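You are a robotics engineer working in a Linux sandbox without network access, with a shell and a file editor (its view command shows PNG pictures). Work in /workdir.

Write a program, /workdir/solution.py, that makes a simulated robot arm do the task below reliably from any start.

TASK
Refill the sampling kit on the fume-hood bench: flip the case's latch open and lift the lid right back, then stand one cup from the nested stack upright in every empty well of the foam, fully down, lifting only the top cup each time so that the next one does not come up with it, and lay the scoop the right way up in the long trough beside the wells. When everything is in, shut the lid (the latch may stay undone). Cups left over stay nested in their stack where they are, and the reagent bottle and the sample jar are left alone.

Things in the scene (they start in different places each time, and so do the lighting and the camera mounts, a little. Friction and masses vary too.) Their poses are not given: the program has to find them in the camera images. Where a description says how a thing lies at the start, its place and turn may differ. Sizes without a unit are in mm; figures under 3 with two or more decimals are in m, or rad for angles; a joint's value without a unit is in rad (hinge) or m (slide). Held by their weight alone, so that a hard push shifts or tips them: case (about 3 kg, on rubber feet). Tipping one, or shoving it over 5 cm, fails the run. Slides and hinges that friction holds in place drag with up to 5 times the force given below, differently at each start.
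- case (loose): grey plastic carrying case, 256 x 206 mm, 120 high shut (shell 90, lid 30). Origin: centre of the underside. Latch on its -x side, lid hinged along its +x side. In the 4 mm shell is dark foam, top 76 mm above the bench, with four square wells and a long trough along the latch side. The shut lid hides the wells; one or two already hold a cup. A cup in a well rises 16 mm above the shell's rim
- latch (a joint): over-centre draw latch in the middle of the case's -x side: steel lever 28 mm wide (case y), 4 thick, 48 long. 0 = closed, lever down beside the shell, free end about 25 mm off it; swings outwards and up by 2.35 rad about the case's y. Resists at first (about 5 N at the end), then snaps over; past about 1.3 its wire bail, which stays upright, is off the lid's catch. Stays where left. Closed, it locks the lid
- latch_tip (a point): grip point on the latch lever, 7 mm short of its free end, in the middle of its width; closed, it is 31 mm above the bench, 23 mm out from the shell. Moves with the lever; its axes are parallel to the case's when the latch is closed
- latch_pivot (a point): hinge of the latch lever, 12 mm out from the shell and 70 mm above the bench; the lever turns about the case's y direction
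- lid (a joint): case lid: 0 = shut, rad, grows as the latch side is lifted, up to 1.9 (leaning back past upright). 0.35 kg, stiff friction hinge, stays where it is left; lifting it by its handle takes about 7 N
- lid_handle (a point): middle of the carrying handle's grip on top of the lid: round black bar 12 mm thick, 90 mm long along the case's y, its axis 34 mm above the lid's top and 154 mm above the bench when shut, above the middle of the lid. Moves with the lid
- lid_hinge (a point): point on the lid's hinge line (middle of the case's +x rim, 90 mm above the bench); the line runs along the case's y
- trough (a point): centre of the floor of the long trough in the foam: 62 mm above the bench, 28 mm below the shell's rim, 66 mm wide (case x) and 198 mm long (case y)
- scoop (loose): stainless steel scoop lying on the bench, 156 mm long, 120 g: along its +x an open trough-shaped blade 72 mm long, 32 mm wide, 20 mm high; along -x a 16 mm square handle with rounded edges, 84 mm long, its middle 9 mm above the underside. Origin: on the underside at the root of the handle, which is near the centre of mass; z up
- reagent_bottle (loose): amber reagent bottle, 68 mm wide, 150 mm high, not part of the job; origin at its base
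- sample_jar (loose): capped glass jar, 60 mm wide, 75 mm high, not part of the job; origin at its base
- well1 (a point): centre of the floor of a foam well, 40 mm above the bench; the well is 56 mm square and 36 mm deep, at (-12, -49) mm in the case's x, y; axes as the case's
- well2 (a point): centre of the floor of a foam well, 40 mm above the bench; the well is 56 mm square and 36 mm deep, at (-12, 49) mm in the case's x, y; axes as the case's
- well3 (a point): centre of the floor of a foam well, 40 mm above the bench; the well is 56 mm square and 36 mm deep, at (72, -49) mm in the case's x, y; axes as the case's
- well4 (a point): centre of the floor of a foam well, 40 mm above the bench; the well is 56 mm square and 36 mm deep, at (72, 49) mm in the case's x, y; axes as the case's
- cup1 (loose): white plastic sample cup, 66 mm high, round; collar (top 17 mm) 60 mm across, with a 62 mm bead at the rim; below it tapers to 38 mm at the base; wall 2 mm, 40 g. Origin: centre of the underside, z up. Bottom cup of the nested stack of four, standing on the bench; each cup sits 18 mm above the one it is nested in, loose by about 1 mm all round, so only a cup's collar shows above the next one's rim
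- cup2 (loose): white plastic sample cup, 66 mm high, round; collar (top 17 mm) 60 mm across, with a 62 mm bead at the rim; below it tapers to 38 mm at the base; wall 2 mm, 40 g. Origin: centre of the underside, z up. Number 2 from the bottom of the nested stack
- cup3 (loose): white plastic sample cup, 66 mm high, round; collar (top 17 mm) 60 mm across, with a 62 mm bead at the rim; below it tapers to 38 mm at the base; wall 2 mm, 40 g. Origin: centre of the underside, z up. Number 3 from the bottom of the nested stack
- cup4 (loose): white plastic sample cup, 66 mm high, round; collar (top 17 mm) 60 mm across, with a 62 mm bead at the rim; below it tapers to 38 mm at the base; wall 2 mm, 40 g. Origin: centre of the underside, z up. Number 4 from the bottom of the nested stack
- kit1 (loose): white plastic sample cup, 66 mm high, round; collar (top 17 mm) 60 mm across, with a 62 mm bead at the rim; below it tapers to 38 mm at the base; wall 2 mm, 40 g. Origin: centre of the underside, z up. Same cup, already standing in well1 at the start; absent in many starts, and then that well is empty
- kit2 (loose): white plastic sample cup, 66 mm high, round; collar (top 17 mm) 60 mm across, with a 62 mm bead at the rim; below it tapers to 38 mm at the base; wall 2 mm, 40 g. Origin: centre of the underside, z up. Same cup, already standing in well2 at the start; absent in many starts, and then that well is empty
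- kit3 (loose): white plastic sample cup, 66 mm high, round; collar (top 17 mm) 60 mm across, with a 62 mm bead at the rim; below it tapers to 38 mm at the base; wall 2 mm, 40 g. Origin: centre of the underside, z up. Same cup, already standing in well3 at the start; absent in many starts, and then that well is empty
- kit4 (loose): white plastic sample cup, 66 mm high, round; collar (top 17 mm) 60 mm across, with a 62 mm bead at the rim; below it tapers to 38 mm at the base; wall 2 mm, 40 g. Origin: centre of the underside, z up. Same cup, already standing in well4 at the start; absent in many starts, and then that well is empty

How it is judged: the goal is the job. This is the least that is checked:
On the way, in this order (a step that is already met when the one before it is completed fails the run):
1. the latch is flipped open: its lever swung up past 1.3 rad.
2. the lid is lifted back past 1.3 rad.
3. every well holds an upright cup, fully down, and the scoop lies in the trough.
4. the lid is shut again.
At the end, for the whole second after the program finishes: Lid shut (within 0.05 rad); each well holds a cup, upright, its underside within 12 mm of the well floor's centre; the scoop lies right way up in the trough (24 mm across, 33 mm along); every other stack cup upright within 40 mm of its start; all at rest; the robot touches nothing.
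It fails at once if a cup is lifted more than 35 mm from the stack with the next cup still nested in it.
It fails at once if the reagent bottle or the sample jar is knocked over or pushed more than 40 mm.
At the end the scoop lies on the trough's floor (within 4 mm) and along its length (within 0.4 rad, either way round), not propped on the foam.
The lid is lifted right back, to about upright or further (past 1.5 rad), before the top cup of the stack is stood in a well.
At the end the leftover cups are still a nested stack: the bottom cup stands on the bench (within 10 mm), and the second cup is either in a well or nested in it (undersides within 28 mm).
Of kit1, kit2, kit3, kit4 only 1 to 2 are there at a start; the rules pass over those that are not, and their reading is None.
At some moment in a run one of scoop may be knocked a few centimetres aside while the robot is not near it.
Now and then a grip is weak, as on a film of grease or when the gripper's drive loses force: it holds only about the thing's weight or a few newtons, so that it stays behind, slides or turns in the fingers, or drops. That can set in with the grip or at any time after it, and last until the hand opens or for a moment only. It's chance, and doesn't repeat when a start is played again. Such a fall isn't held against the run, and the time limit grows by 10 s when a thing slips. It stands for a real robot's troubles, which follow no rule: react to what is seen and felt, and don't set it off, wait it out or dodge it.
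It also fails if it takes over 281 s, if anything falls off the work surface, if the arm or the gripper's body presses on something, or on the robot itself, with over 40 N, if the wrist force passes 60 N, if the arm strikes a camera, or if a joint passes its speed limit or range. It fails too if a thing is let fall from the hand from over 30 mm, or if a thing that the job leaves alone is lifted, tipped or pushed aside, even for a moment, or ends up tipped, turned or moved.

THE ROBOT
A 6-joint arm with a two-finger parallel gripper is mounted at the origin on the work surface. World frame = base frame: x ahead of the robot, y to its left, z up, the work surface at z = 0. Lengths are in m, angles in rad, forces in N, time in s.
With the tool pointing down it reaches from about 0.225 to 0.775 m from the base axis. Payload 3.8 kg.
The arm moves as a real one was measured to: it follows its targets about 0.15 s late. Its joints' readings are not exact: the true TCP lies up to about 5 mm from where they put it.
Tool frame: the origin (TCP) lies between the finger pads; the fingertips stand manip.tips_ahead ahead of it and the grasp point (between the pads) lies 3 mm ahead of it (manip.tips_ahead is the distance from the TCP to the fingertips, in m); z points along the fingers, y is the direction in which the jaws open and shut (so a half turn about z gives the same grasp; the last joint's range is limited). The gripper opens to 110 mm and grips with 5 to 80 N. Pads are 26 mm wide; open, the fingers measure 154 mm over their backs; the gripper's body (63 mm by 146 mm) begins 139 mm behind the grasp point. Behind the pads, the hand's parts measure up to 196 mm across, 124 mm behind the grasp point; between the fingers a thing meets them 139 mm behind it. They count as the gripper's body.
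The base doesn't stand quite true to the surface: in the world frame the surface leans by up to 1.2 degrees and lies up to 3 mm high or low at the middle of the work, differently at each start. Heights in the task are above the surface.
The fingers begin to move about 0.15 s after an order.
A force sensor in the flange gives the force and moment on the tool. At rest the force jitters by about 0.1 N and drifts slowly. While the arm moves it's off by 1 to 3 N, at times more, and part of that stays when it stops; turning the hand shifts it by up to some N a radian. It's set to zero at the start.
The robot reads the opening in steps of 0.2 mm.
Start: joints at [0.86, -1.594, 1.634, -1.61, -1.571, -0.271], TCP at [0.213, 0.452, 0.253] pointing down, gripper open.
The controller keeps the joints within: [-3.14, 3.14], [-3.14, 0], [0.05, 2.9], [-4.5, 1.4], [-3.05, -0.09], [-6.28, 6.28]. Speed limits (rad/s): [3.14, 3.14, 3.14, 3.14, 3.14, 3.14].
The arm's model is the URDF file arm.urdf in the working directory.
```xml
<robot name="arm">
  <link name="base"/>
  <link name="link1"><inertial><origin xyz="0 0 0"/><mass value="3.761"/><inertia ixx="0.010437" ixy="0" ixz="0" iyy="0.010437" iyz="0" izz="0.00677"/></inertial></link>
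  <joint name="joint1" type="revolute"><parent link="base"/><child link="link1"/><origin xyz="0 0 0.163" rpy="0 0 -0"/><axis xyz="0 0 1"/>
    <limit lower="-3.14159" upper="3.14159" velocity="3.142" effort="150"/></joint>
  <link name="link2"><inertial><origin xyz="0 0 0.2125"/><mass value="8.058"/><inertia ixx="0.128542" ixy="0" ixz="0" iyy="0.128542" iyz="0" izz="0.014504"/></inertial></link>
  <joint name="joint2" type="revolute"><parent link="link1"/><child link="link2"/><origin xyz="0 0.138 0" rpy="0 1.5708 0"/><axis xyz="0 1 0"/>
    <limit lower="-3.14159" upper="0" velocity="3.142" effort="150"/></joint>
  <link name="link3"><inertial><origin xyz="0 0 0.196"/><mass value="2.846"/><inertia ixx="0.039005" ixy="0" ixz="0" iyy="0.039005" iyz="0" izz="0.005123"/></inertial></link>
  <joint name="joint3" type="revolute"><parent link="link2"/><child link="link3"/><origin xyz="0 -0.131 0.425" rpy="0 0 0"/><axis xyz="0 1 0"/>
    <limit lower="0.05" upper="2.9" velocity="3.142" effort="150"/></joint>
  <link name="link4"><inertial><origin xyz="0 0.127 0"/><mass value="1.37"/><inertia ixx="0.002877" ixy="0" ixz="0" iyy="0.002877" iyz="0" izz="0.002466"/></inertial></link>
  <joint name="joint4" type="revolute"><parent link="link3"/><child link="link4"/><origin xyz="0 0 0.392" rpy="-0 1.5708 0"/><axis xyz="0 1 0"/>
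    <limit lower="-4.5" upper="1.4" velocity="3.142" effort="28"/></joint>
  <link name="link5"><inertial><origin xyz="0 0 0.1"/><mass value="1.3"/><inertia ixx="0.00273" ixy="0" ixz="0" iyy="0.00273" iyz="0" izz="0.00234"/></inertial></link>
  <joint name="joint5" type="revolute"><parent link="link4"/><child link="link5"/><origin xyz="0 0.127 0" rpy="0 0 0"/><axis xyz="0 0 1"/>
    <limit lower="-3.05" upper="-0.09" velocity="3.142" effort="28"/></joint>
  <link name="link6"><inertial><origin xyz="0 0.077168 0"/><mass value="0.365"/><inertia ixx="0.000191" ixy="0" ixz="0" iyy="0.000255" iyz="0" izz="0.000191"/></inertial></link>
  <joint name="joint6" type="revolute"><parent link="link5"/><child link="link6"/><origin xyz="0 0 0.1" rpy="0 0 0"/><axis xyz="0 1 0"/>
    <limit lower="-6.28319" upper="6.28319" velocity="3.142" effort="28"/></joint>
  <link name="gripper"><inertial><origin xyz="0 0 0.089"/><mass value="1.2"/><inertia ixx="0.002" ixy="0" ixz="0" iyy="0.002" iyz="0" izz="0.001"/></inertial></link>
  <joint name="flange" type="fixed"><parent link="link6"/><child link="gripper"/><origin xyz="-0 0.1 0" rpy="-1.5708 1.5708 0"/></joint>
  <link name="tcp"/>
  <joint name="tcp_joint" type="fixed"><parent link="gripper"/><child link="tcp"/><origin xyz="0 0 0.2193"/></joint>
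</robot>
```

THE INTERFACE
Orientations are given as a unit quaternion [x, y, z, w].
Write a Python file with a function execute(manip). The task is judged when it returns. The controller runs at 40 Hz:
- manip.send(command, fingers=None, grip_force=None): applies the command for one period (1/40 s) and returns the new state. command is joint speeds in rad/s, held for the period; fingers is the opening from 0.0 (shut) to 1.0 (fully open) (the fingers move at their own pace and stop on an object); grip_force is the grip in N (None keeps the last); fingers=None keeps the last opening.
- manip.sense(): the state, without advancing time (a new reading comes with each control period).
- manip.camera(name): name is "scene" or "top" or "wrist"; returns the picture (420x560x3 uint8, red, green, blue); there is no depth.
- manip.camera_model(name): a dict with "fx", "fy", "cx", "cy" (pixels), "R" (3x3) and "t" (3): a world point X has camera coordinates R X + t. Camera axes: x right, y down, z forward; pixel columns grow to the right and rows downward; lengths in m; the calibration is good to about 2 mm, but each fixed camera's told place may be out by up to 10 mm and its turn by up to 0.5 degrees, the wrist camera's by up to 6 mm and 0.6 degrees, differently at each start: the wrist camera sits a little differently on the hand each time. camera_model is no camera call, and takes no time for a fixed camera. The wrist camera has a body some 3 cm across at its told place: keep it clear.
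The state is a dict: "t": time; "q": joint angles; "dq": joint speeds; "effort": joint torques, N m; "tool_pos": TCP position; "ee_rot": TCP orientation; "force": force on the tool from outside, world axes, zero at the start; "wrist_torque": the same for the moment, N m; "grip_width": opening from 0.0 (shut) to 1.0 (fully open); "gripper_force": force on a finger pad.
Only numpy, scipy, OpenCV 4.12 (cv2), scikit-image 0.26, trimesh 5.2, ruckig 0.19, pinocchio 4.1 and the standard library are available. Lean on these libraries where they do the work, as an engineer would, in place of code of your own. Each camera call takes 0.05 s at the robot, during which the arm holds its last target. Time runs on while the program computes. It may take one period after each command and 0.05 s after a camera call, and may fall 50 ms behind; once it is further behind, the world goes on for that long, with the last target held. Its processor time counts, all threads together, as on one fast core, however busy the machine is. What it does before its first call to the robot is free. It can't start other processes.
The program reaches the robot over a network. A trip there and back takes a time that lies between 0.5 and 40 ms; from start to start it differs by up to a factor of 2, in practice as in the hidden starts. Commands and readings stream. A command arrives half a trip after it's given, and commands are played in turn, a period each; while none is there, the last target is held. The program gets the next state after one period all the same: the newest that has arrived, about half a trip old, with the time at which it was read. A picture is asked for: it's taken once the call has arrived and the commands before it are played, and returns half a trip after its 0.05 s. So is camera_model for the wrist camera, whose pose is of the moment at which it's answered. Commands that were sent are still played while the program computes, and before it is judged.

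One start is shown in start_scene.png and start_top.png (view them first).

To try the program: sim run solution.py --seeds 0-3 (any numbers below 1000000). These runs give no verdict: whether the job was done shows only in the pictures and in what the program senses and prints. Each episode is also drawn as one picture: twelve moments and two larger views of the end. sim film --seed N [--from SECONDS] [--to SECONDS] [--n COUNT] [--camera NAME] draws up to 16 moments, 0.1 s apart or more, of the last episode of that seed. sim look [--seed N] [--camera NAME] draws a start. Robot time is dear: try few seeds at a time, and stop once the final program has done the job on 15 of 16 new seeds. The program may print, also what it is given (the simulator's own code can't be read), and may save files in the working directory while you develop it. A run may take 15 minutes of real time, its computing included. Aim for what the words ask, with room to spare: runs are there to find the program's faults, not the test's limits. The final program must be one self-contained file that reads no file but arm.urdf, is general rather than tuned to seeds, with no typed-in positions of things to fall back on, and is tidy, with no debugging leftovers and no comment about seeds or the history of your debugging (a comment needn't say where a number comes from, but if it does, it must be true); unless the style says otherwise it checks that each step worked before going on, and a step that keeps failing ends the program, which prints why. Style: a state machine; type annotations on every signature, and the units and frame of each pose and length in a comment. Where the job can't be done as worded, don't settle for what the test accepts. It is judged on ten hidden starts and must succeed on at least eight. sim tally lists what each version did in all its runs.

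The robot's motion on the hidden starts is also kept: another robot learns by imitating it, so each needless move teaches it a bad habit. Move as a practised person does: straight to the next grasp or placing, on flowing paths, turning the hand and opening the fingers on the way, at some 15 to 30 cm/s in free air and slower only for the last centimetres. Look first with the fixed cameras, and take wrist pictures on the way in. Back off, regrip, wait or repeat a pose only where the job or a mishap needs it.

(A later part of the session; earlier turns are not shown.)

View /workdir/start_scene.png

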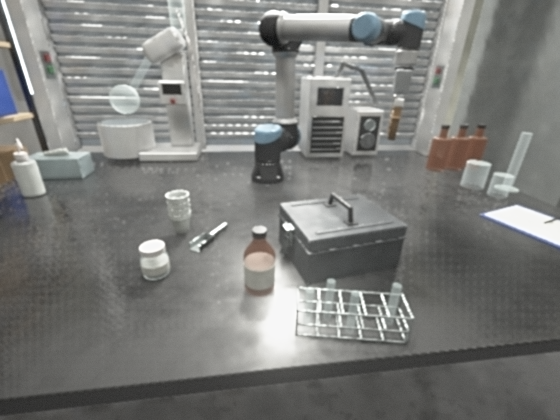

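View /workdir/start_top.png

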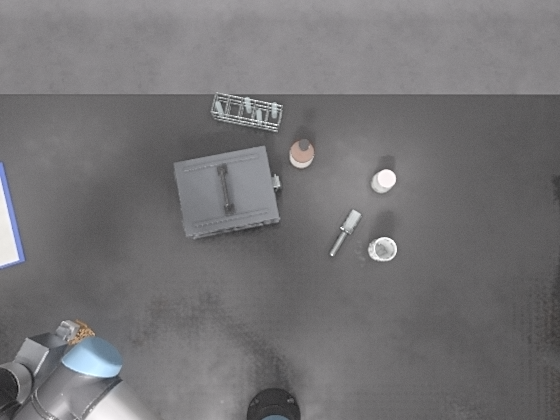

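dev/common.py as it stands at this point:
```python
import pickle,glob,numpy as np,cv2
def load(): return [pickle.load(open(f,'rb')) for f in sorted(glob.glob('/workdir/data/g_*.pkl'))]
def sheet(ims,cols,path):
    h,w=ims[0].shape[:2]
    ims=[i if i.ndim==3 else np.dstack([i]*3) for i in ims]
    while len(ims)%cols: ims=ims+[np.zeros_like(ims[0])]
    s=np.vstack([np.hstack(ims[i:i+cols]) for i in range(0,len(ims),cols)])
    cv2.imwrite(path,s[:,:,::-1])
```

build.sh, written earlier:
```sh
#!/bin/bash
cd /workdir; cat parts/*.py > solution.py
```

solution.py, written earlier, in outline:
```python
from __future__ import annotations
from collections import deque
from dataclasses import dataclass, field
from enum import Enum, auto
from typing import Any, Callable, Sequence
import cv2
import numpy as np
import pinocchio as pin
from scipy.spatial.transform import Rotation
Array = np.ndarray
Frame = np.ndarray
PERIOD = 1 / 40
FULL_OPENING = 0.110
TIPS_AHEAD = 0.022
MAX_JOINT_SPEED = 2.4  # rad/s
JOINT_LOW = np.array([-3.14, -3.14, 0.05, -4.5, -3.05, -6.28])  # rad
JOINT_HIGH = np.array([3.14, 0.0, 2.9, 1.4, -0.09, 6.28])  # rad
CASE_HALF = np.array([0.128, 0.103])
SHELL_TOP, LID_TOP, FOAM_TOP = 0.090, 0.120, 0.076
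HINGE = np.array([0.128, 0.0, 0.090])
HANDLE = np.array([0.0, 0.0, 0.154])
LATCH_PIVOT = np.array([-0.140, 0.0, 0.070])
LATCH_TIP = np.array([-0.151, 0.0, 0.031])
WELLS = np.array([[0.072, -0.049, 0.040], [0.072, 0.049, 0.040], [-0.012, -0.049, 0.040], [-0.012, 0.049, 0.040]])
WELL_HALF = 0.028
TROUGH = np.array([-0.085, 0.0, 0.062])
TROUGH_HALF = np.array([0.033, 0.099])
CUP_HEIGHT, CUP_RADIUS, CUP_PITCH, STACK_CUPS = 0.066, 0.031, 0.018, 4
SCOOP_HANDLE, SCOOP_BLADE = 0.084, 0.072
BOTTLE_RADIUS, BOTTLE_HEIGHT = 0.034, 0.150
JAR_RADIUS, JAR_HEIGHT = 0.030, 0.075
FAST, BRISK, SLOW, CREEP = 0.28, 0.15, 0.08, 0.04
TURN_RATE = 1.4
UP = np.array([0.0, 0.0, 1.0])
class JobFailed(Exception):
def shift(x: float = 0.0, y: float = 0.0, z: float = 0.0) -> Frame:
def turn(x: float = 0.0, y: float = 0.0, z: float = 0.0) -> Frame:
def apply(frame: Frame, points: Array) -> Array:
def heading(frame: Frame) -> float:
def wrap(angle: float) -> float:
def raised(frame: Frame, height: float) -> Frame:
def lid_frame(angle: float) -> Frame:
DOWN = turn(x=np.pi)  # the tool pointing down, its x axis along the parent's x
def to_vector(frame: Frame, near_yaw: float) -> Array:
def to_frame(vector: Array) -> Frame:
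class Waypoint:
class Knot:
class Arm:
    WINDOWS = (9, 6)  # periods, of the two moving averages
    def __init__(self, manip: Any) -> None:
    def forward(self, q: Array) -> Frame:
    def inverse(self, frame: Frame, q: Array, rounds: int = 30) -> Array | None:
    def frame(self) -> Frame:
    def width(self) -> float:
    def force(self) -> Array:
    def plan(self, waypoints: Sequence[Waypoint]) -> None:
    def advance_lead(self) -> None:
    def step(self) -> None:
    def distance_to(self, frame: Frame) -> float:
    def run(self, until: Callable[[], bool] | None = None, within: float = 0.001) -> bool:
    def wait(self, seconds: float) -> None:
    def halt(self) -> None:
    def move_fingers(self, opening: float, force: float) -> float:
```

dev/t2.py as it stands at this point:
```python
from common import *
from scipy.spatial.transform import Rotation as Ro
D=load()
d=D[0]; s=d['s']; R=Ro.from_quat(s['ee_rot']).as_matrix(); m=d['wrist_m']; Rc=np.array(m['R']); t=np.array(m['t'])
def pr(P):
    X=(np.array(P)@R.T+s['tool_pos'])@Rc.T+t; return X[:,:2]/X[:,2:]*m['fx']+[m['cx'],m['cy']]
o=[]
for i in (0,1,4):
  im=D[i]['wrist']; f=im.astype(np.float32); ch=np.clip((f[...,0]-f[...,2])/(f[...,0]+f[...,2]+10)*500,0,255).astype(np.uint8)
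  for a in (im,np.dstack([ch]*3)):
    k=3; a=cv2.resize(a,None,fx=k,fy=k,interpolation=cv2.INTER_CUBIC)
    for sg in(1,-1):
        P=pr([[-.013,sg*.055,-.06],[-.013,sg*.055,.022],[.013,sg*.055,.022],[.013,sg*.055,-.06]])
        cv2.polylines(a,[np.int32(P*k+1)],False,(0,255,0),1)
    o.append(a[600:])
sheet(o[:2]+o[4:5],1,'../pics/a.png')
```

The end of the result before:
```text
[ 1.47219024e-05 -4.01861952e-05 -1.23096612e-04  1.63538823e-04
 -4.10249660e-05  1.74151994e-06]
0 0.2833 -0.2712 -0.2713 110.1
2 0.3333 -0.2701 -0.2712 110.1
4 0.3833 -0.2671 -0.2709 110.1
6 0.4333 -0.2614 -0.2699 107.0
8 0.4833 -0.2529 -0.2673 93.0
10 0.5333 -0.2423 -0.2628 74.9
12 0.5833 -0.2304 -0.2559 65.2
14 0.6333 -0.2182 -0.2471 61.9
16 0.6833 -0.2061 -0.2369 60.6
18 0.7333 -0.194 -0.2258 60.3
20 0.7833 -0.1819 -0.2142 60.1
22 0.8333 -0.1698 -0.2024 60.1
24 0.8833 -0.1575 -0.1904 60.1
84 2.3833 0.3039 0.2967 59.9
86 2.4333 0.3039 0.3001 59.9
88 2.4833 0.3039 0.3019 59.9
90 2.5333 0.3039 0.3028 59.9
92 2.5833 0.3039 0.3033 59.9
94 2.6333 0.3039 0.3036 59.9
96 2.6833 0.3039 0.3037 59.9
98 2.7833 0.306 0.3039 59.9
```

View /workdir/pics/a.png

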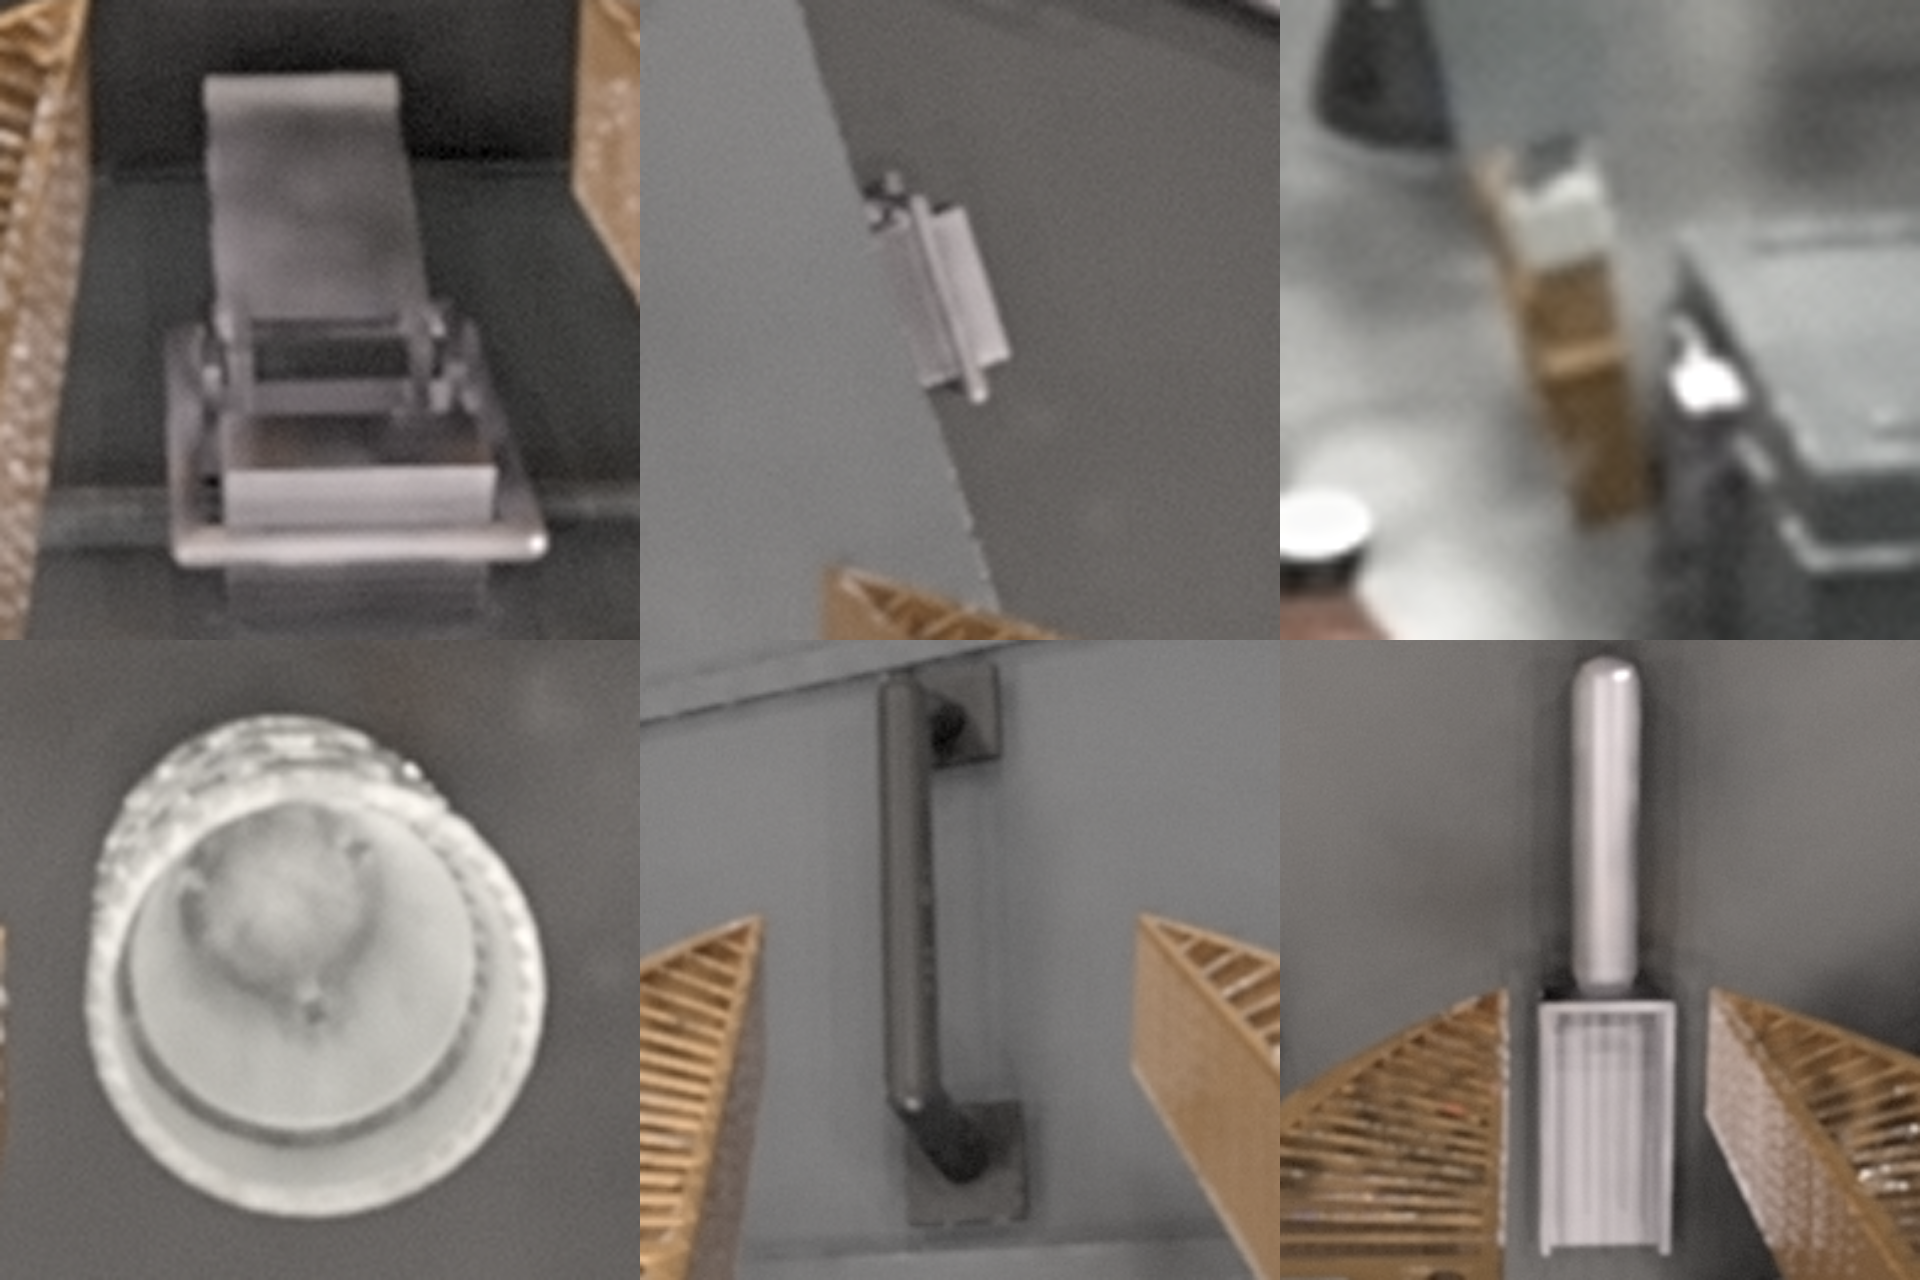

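```bash
cd /workdir; cat > parts/4_fit.py <<'E'
# ---------------------------------------------------------------- fitting outlines

@dataclass
class Outline:
    """Points on a thing's visible edges, in its own frame."""
    points: Array  # (n, 3), m
    tangents: Array  # (n, 3), unit vectors
    polarity: Array  # (n,): +1 brighter to the tangent's left as seen by the camera, -1 darker there, 0 either

    def __add__(self, other: Outline) -> Outline:
        return Outline(np.vstack([self.points, other.points]), np.vstack([self.tangents, other.tangents]),
                       np.r_[self.polarity, other.polarity])

    def moved(self, frame: Frame) -> Outline:
        """The outline expressed in the frame's parent."""
        return Outline(apply(frame, self.points), self.tangents @ frame[:3, :3].T, self.polarity)

    def in_view(self, view: View, frame: Frame) -> tuple[Array, Array]:
        """Pixels of the points when the thing is at `frame` (world), and unit normals to their left."""
        pixels = view.project(apply(frame, self.points))
        along = view.project(apply(frame, self.points + 1e-3 * self.tangents)) - pixels
        return pixels, along[:, ::-1] * [1, -1] / (np.linalg.norm(along, axis=1, keepdims=True) + 1e-9)


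def polyline(corners: Sequence[Sequence[float]], polarity: int, spacing: float = 0.005) -> Outline:
    """An outline along straight edges between corners (m), a point every `spacing` m."""
    points, tangents = [], []
    for start, end in zip(np.array(corners[:-1]), np.array(corners[1:])):
        length = np.linalg.norm(end - start)
        count = max(round(length / spacing), 2)
        points += [start + (end - start) * (i + 1) / (count + 1) for i in range(count)]
        tangents += [(end - start) / length] * count
    return Outline(np.array(points), np.array(tangents), np.full(len(points), polarity))


def rectangle(centre: Sequence[float], half: Sequence[float], polarity: int, spacing: float = 0.005) -> Outline:
    """A level rectangle (m); polarity +1 means brighter inside, seen from above."""
    signs = np.array([[-1, -1, 0], [1, -1, 0], [1, 1, 0], [-1, 1, 0], [-1, -1, 0]])
    return polyline(np.array(centre) + signs * [*half, 0], polarity, spacing)


def circle(radius: float, height: float, polarity: int) -> Outline:
    """A level circle about the z axis (m); polarity +1 means brighter inside, seen from above."""
    angles = np.linspace(0, 2 * np.pi, 90, endpoint=False)
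    cos, sin, zero = np.cos(angles), np.sin(angles), np.zeros(90)
    return Outline(np.c_[radius * cos, radius * sin, zero + height], np.c_[-sin, cos, zero], np.full(90, polarity))


def nudged(frame: Frame, change: Array) -> Frame:
    """The frame after a small shift (m) and turn (rad) along its own axes."""
    return frame @ shift(*change[:3]) @ turn(*change[3:])


def signed(slopes: Array, polarity: Array) -> Array:
    """Slopes (n, m) across n edges, made positive where they agree with the edge's polarity; 0 where unseen."""
    slopes = np.nan_to_num(slopes)
    return np.where(polarity[:, None] == 0, np.abs(slopes), slopes * polarity[:, None])


def edge_support(view: View, channel: Array, outline: Outline, frame: Frame, contrast: float) -> float:
    """The share of the outline that lies on edges of this contrast, give or take two pixels."""
    pixels, normals = outline.in_view(view, frame)
    profile = sample(channel, pixels[:, None] + np.arange(-3.5, 4)[:, None] * normals[:, None])
    slopes = signed(profile[:, 3:] - profile[:, :-3], outline.polarity)
    return float(np.clip(slopes.max(axis=1) / contrast, 0, 1).mean())


def slide_outline(view: View, channel: Array, outline: Outline, frame: Frame, reach: float, contrast: float) -> Frame:
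    """Shift the frame (world) across the line of sight, by up to `reach` m, to where the outline meets most edges."""
    pixels, normals = outline.in_view(view, frame)
    depth = apply(np.linalg.inv(view.camera), apply(frame, outline.points.mean(axis=0)))[2]
    scale = view.intrinsics[0, 0] / depth
    steps = np.arange(-reach * scale, reach * scale + 1, 2.0)
    moves = np.stack(np.meshgrid(steps, steps), axis=-1).reshape(-1, 2)
    places = pixels[:, None] + moves
    slopes = sample(channel, places + 2 * normals[:, None]) - sample(channel, places - 2 * normals[:, None])
    best = moves[np.clip(signed(slopes, outline.polarity), -contrast, contrast).sum(axis=0).argmax()]
    return shift(*view.camera[:3, :2] @ best / scale) @ frame


def fit_outline(view: View, channel: Array, outline: Outline, prior: Frame, sigma: Sequence[float],
                reach: float, contrast: float) -> tuple[Frame, float]:
    """Fit a thing's frame (world) to the edges of a picture; also returns the share of the outline that is matched.

    sigma is how well `prior` is known along its own axes (3 in m, 3 in rad), reach how far to search (m),
    contrast the step in `channel` that makes a full edge.
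    """
    start = slide_outline(view, channel, outline, prior, reach, contrast)
    change = np.r_[(start - prior)[:3, 3] @ prior[:3, :3], 0, 0, 0]
    stiffness = 1 / np.square(sigma)
    rows = np.arange(len(outline.points))
    matched = np.zeros(len(rows))
    for window in (7.0, 6.0, 4.0, 3.0, 3.0, 2.5, 2.5):  # pixels
        pixels, normals = outline.in_view(view, nudged(prior, change))
        steps = np.arange(-window - 1, window + 1.1, 0.5)
        profile = sample(channel, pixels[:, None] + steps[:, None] * normals[:, None])
        slopes = signed(profile[:, 4:] - profile[:, :-4], outline.polarity)
        best = (slopes * np.exp(-0.5 * (steps[2:-2] / window) ** 2))[:, 1:-1].argmax(axis=1) + 1
        before, at, after = (slopes[rows, best + i] for i in (-1, 0, 1))
        offsets = steps[2:-2][best] + np.clip(0.25 * (after - before) / (2 * at - before - after + 1e-9), -0.5, 0.5)
        matched = np.clip(at / contrast, 0, 1) ** 2 * (at >= np.maximum(before, after)) * np.isfinite(profile).all(axis=1)
        jac = np.stack([((view.project(apply(nudged(prior, change + 1e-5 * axis), outline.points)) - pixels)
                         * normals).sum(axis=1) / 1e-5 for axis in np.eye(6)], axis=1)
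        update = np.zeros(6)
        for _ in range(4):
            misses = offsets - jac @ update
            weights = matched / (1 + (misses / (0.3 * window)) ** 2) ** 2 / 2
            update = np.linalg.solve((jac.T * weights) @ jac + np.diag(stiffness),
                                     (jac.T * weights) @ offsets - stiffness * change)
        change = change + update
        matched = matched * (np.abs(offsets - jac @ update) < 1.5)
    return nudged(prior, change), float(matched.mean())


def finger_outline(opening: float) -> Outline:
    """The fingers' silhouette as the wrist camera sees it, at this opening (m); tool frame."""
    gap = opening / 2 + 0.0005
    corners = np.array([[-0.0107, gap + 0.0271, -0.028], [-0.0107, gap + 0.0060, 0.018],
                        [-0.0082, gap, TIPS_AHEAD], [0.0122, gap, TIPS_AHEAD],
                        [0.0147, gap, 0.019], [0.0147, gap, -0.045]])
    edges = [polyline(pair * [1, side, 1], -side, 0.002) for side in (1, -1) for pair in corners.reshape(3, 2, 3)]
    return sum(edges[1:], edges[0])


def hand_mask(view: View, tool: Frame, opening: float) -> Array:
    """The pixels that the fingers, their carriers and the gripper's body cover, for a tool frame (world)."""
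    mask = np.zeros(view.image.shape[:2], np.uint8)
    finger = [(0, TIPS_AHEAD + 0.001), (0.006, TIPS_AHEAD + 0.001), (0.050, -0.070), (0, -0.070)]
    carrier = [(0, -0.068), (0.060, -0.068), (0.060, -0.130), (0, -0.130)]
    for side in (1, -1):
        for profile, half in ((finger, 0.0145), (carrier, 0.017)):
            corners = [(0.002 + x, side * (opening / 2 - 0.001 + y), z) for y, z in profile for x in (-half, half)]
            cv2.fillConvexPoly(mask, cv2.convexHull(view.project(apply(tool, np.array(corners))).astype(np.int32)), 1)
    mask[int(view.project(apply(tool, np.array([-0.032, 0, -0.135])))[1]):] = 1
    return mask > 0


LID_OUTLINE = rectangle((0, 0, LID_TOP), CASE_HALF, 0)


E
./build.sh; cat > dev/lib.py <<'E'
from common import *
import sys,time; sys.path.insert(0,'/workdir')
import os; os.chdir('/workdir')
from solution import *
np.set_printoptions(suppress=True,linewidth=170,precision=4)
class Fake:
    def __init__(s,st): s.st=st
    def sense(s): return s.st
def draw(v,ol,f,k=2,im=None,col=(0,255,0)):
    if im is None: im=cv2.resize(v.image,None,fx=k,fy=k,interpolation=cv2.INTER_CUBIC)
    for p in v.project(apply(f,ol.points)):
        if np.abs(p).max()<2000: cv2.circle(im,np.int32((p+.5)*k),1,col,-1)
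    return im
def vec(f): return np.r_[f[:3,3]*1e3,np.degrees(Rotation.from_matrix(f[:3,:3]).as_euler('xyz'))].round(2)
E
cat > dev/t5.py <<'E'
from lib import *
r=pickle.load(open('data/ex1.pkl','rb')); P=r['pics']; a=Arm(Fake(P[0]['a']))
top=view_from_model(P[0]['im'],r['models']['top'][0]); c=search_case(top); print(vec(c))
c,q=fit_outline(top,top.log_grey(),LID_OUTLINE,c,[.01,.01,1e-4,1e-4,1e-4,.05],.006,.08); print(vec(c),q)
s=search_stack(top)
w=view_from_model(P[2]['im'],r['models']['wrist'][0]); T=a.forward(P[2]['b']['q']); mount=np.linalg.inv(T)@w.camera
def cal(im,mount):
    # fit the tool in the camera's frame
    v=View(im,w.intrinsics,np.eye(4)); ol=finger_outline(.11).moved(np.linalg.inv(mount))
    f,q=fit_outline(v,v.redness(),ol,np.eye(4),[.003]*3+[.005]*3,.008,8)
    return mount@np.linalg.inv(f),q
for d in load():
    m2,q=cal(d['wrist'],mount); print(((m2-mount)[:3,3]*1e3).round(2),round(q,2),end='; ')
mount,q=cal(P[2]['im'],mount); print()
def wv(p,dt=0):
    A,B=p['a'],p['b']; u=(B['t']-.05+dt-A['t'])/(B['t']-A['t']); T=a.forward(A['q']+(B['q']-A['q'])*u)
    v=View(p['im'],w.intrinsics,T@mount); g=v.log_grey(); m=hand_mask(v,T,B['grip_width']*.11); g[m]=np.nan
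    v.image=v.image.copy(); v.image[m]//=2
    return v,g
o=[]
for i in (3,9,4,5,6):
    v,g=wv(P[i]); t=time.time(); f,q=fit_outline(v,g,LID_OUTLINE,c,[.01,.01,.005,.01,.01,.03],.025,.06); print(i,vec(f),q,time.time()-t)
    if i==3: c1=f
    o.append(draw(v,LID_OUTLINE,f,1))
for i,dt in ((11,0),(12,0),(12,.05),(13,0),(14,0)):
    v,g=wv(P[i],dt); ol=circle(.031,0,1); f,q=fit_outline(v,g,ol,shift(*s),[.01,.01,.006,.005,.005,1e-4],.025,.15); print(i,vec(f),q)
    o.append(draw(v,ol,f,1))
sheet(o,4,'pics/a.png')
E
cd dev; python3 t5.py
```

View /workdir/pics/a.png

```text
[565.59 173.9    0.     0.     0.    92.82]
[565.31 172.93   0.    -0.    -0.    92.09] 0.7574902394136249
[-1.53 -2.12  0.23] 0.63; [-2.44  3.23  0.45] 0.7; [0.79 1.39 2.1 ] 0.81; [-3.46  1.85 -1.3 ] 0.69; [ 4.9   2.59 -2.23] 0.63; [ 2.03  1.39 -4.16] 0.71; [-0.81 -0.57  0.54] 0.69; [0.1  3.24 2.4 ] 0.66; [0.36 0.01 1.17] 0.7; [0.73 3.23 0.91] 0.74; [-2.42 -2.09 -3.24] 0.69; [-3.73  2.62 -2.29] 0.72; [2.24 0.9  2.36] 0.66; [0.42 3.56 2.19] 0.7; [-1.83  2.51  0.21] 0.73; [-2.2   0.6   2.05] 0.68; [ 1.14 -3.81  3.46] 0.59; [3.43 0.57 1.03] 0.59; [-2.72  2.01  2.57] 0.73; [-0.64 -1.66 -0.3 ] 0.72; [0.6  1.29 1.52] 0.65; [2.26 1.04 1.28] 0.7; [-1.17  2.16 -2.26] 0.72; [-1.08  1.58  2.51] 0.6; 
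3 [566.41 179.72   2.1   -0.69  -0.62  92.53] 0.5250688165874311 0.040120601654052734
9 [565.96 176.56   2.67  -0.21  -0.18  92.77] 0.4346668684440285 0.04122447967529297
4 [565.79 150.22  -1.57   0.01  -0.2   91.54] 0.09368465783131082 0.041098594665527344
5 [565.02 178.48   0.69  -0.04   0.06  92.84] 0.059782608695652176 0.04618477821350098
6 [565.31 172.93   0.    -0.    -0.    92.09] 0.0 0.0595552921295166
11 [ 413.84 -160.64  124.44    0.     -0.01   -0.  ] 0.7442182697477058
12 [ 413.54 -160.57  122.61    0.     -0.01   -0.  ] 0.6508716599106175
12 [ 413.56 -160.66  115.83   -0.01   -0.01    0.  ] 0.7611447762473953
13 [ 413.4  -160.67  121.27    0.02   -0.02   -0.  ] 0.7350865376809474
14 [ 413.56 -160.54  122.33   -0.     -0.01    0.  ] 0.5352640878578067
```

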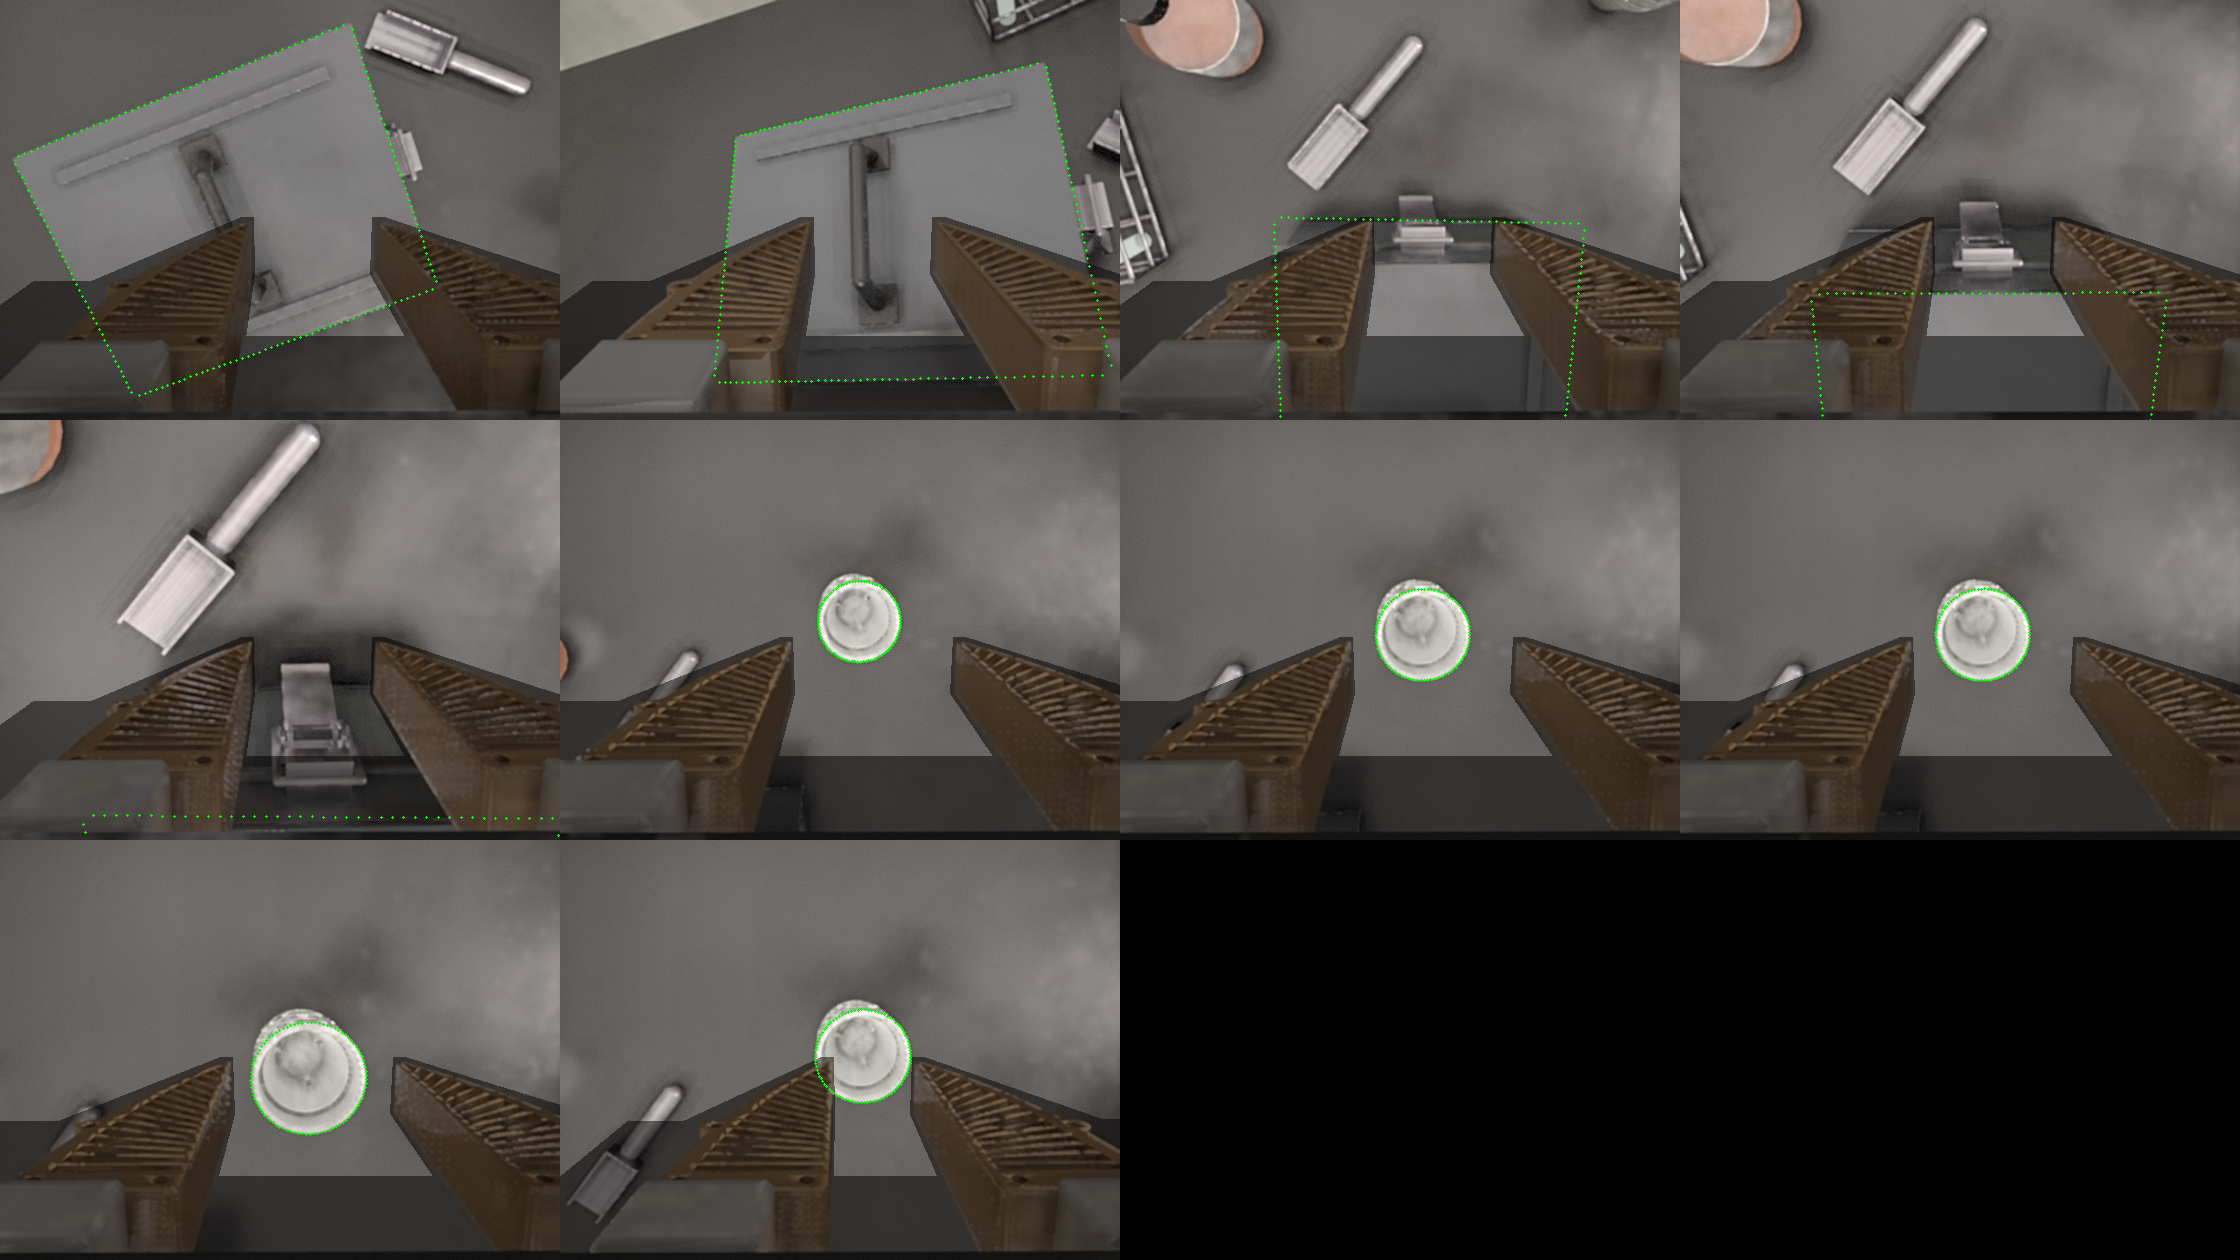

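```bash
cd /workdir/dev; cat >> t5.py <<'E'
print('---')
for pw in (1,1.5,2.2):
  for i in (11,12,14,13):
    v,g=wv(P[i]); G=cv2.cvtColor(P[i]['im'],cv2.COLOR_RGB2GRAY).astype(np.float32); G=cv2.GaussianBlur((G/np.median(G))**pw,(0,0),.8)/pw; G[np.isnan(g)]=np.nan
    f,q=fit_outline(v,G,circle(.031,0,1),shift(*s),[.01,.01,.01,.005,.005,1e-4],.025,.25); print(pw,i,vec(f)[:3],round(q,2))
def cal2(im,mount,bl):
    v=View(im,w.intrinsics,np.eye(4)); ol=finger_outline(.11).moved(np.linalg.inv(mount))
    R=cv2.GaussianBlur(v.redness(),(0,0),bl); R[365:]=np.nan
    f,q=fit_outline(v,R,ol,np.eye(4),[.003]*3+[.005]*3,.008,5)
    return mount@np.linalg.inv(f),q
m0=np.linalg.inv(a.forward(P[2]['b']['q']))@w.camera
for d in load()[:18]:
    print([ (((cal2(d['wrist'],m0,bl)[0]-m0)[:3,3]*1e3).round(1).tolist(),round(cal2(d['wrist'],m0,bl)[1],2)) for bl in (.5,1.,1.5)])
o=[]
v,g=wv(P[3]); o.append(v.rectify(P[3]['im'],c1@shift(z=.12),.0004,400))
v,g=wv(P[6]); im=cv2.resize(P[6]['im'],None,fx=4,fy=4,interpolation=cv2.INTER_CUBIC)
ol=polyline([[-.140,-.014,.07],[-.153,-.014,.024],[-.153,.014,.024],[-.14,.014,.07]],0,.002)+rectangle((-.139,0,.10),(.011,.016),0,.002)+polyline([[-.128,-.1,.09],[-.128,.1,.09]],0)+polyline([[-.128,-.1,0.0],[-.128,.1,0.0]],0)
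o.append(draw(v,ol,c1,4,im)[800:1601,820:1621])
sheet(o,2,'pics/a.png')
E
python3 t5.py | sed -n '/---/,$p'
```

View /workdir/pics/a.png

```text
---
1 11 [ 413.74 -160.33  122.33] 0.84
1 12 [ 413.5  -160.23  121.06] 0.74
1 14 [ 413.58 -160.31  121.14] 0.6
1 13 [ 413.39 -160.47  120.37] 0.72
1.5 11 [ 413.67 -160.09  121.22] 0.8
1.5 12 [ 413.42 -160.    120.12] 0.76
1.5 14 [ 413.46 -160.02  120.06] 0.6
1.5 13 [ 413.29 -160.12  119.43] 0.71
2.2 11 [ 413.61 -159.84  119.98] 0.78
2.2 12 [ 413.39 -159.85  119.29] 0.76
2.2 14 [ 413.42 -159.85  119.22] 0.6
2.2 13 [ 413.24 -159.96  118.84] 0.77
[([-1.4, -2.1, 0.1], 0.66), ([-1.4, -2.2, 0.5], 0.61), ([-1.2, -2.1, 1.5], 0.55)]
[([-2.6, 3.2, 0.4], 0.65), ([-2.5, 3.0, 0.2], 0.56), ([-2.4, 3.0, 0.0], 0.52)]
[([0.8, 1.4, 2.1], 0.78), ([0.8, 1.4, 2.0], 0.75), ([0.8, 1.4, 2.1], 0.79)]
[([-3.5, 1.9, -1.4], 0.73), ([-3.5, 1.9, -1.2], 0.75), ([-3.4, 1.9, -1.2], 0.57)]
[([4.9, 2.5, -2.3], 0.72), ([4.8, 2.6, -2.2], 0.63), ([4.8, 2.5, -2.2], 0.63)]
[([2.0, 1.4, -4.2], 0.63), ([2.0, 1.4, -4.0], 0.68), ([2.1, 1.5, -4.0], 0.62)]
[([-0.9, -0.6, 0.6], 0.78), ([-0.8, -0.6, 0.5], 0.69), ([-0.8, -0.7, 0.5], 0.66)]
[([0.1, 3.2, 2.4], 0.67), ([0.0, 3.1, 2.3], 0.57), ([0.0, 3.0, 2.2], 0.53)]
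[([0.5, -0.1, 1.2], 0.74), ([0.5, 0.0, 1.1], 0.68), ([0.5, -0.1, 1.1], 0.72)]
[([0.7, 3.4, 0.9], 0.81), ([0.8, 3.4, 1.0], 0.7), ([0.8, 3.3, 0.9], 0.72)]
[([-2.4, -2.1, -3.2], 0.69), ([-2.4, -2.1, -3.0], 0.58), ([-2.3, -2.1, -3.1], 0.66)]
[([-3.7, 2.7, -2.3], 0.71), ([-3.6, 2.8, -2.0], 0.66), ([-3.5, 2.7, -2.1], 0.64)]
[([2.2, 0.7, 2.2], 0.72), ([2.2, 0.7, 2.4], 0.72), ([2.2, 0.7, 2.4], 0.67)]
[([0.4, 3.6, 2.2], 0.72), ([0.4, 3.5, 2.0], 0.71), ([0.5, 3.7, 2.1], 0.59)]
[([-1.8, 2.5, 0.3], 0.75), ([-1.8, 2.5, 0.1], 0.69), ([-1.8, 2.5, 0.2], 0.64)]
[([-2.2, 0.5, 2.1], 0.68), ([-2.2, 0.5, 2.2], 0.78), ([-2.2, 0.4, 2.1], 0.66)]
[([1.3, -3.7, 3.5], 0.64), ([1.1, -3.8, 3.5], 0.6), ([1.0, -3.8, 3.5], 0.54)]
[([3.5, 0.6, 1.6], 0.69), ([3.5, 0.6, 1.7], 0.51), ([3.4, 0.6, 1.1], 0.65)]
```

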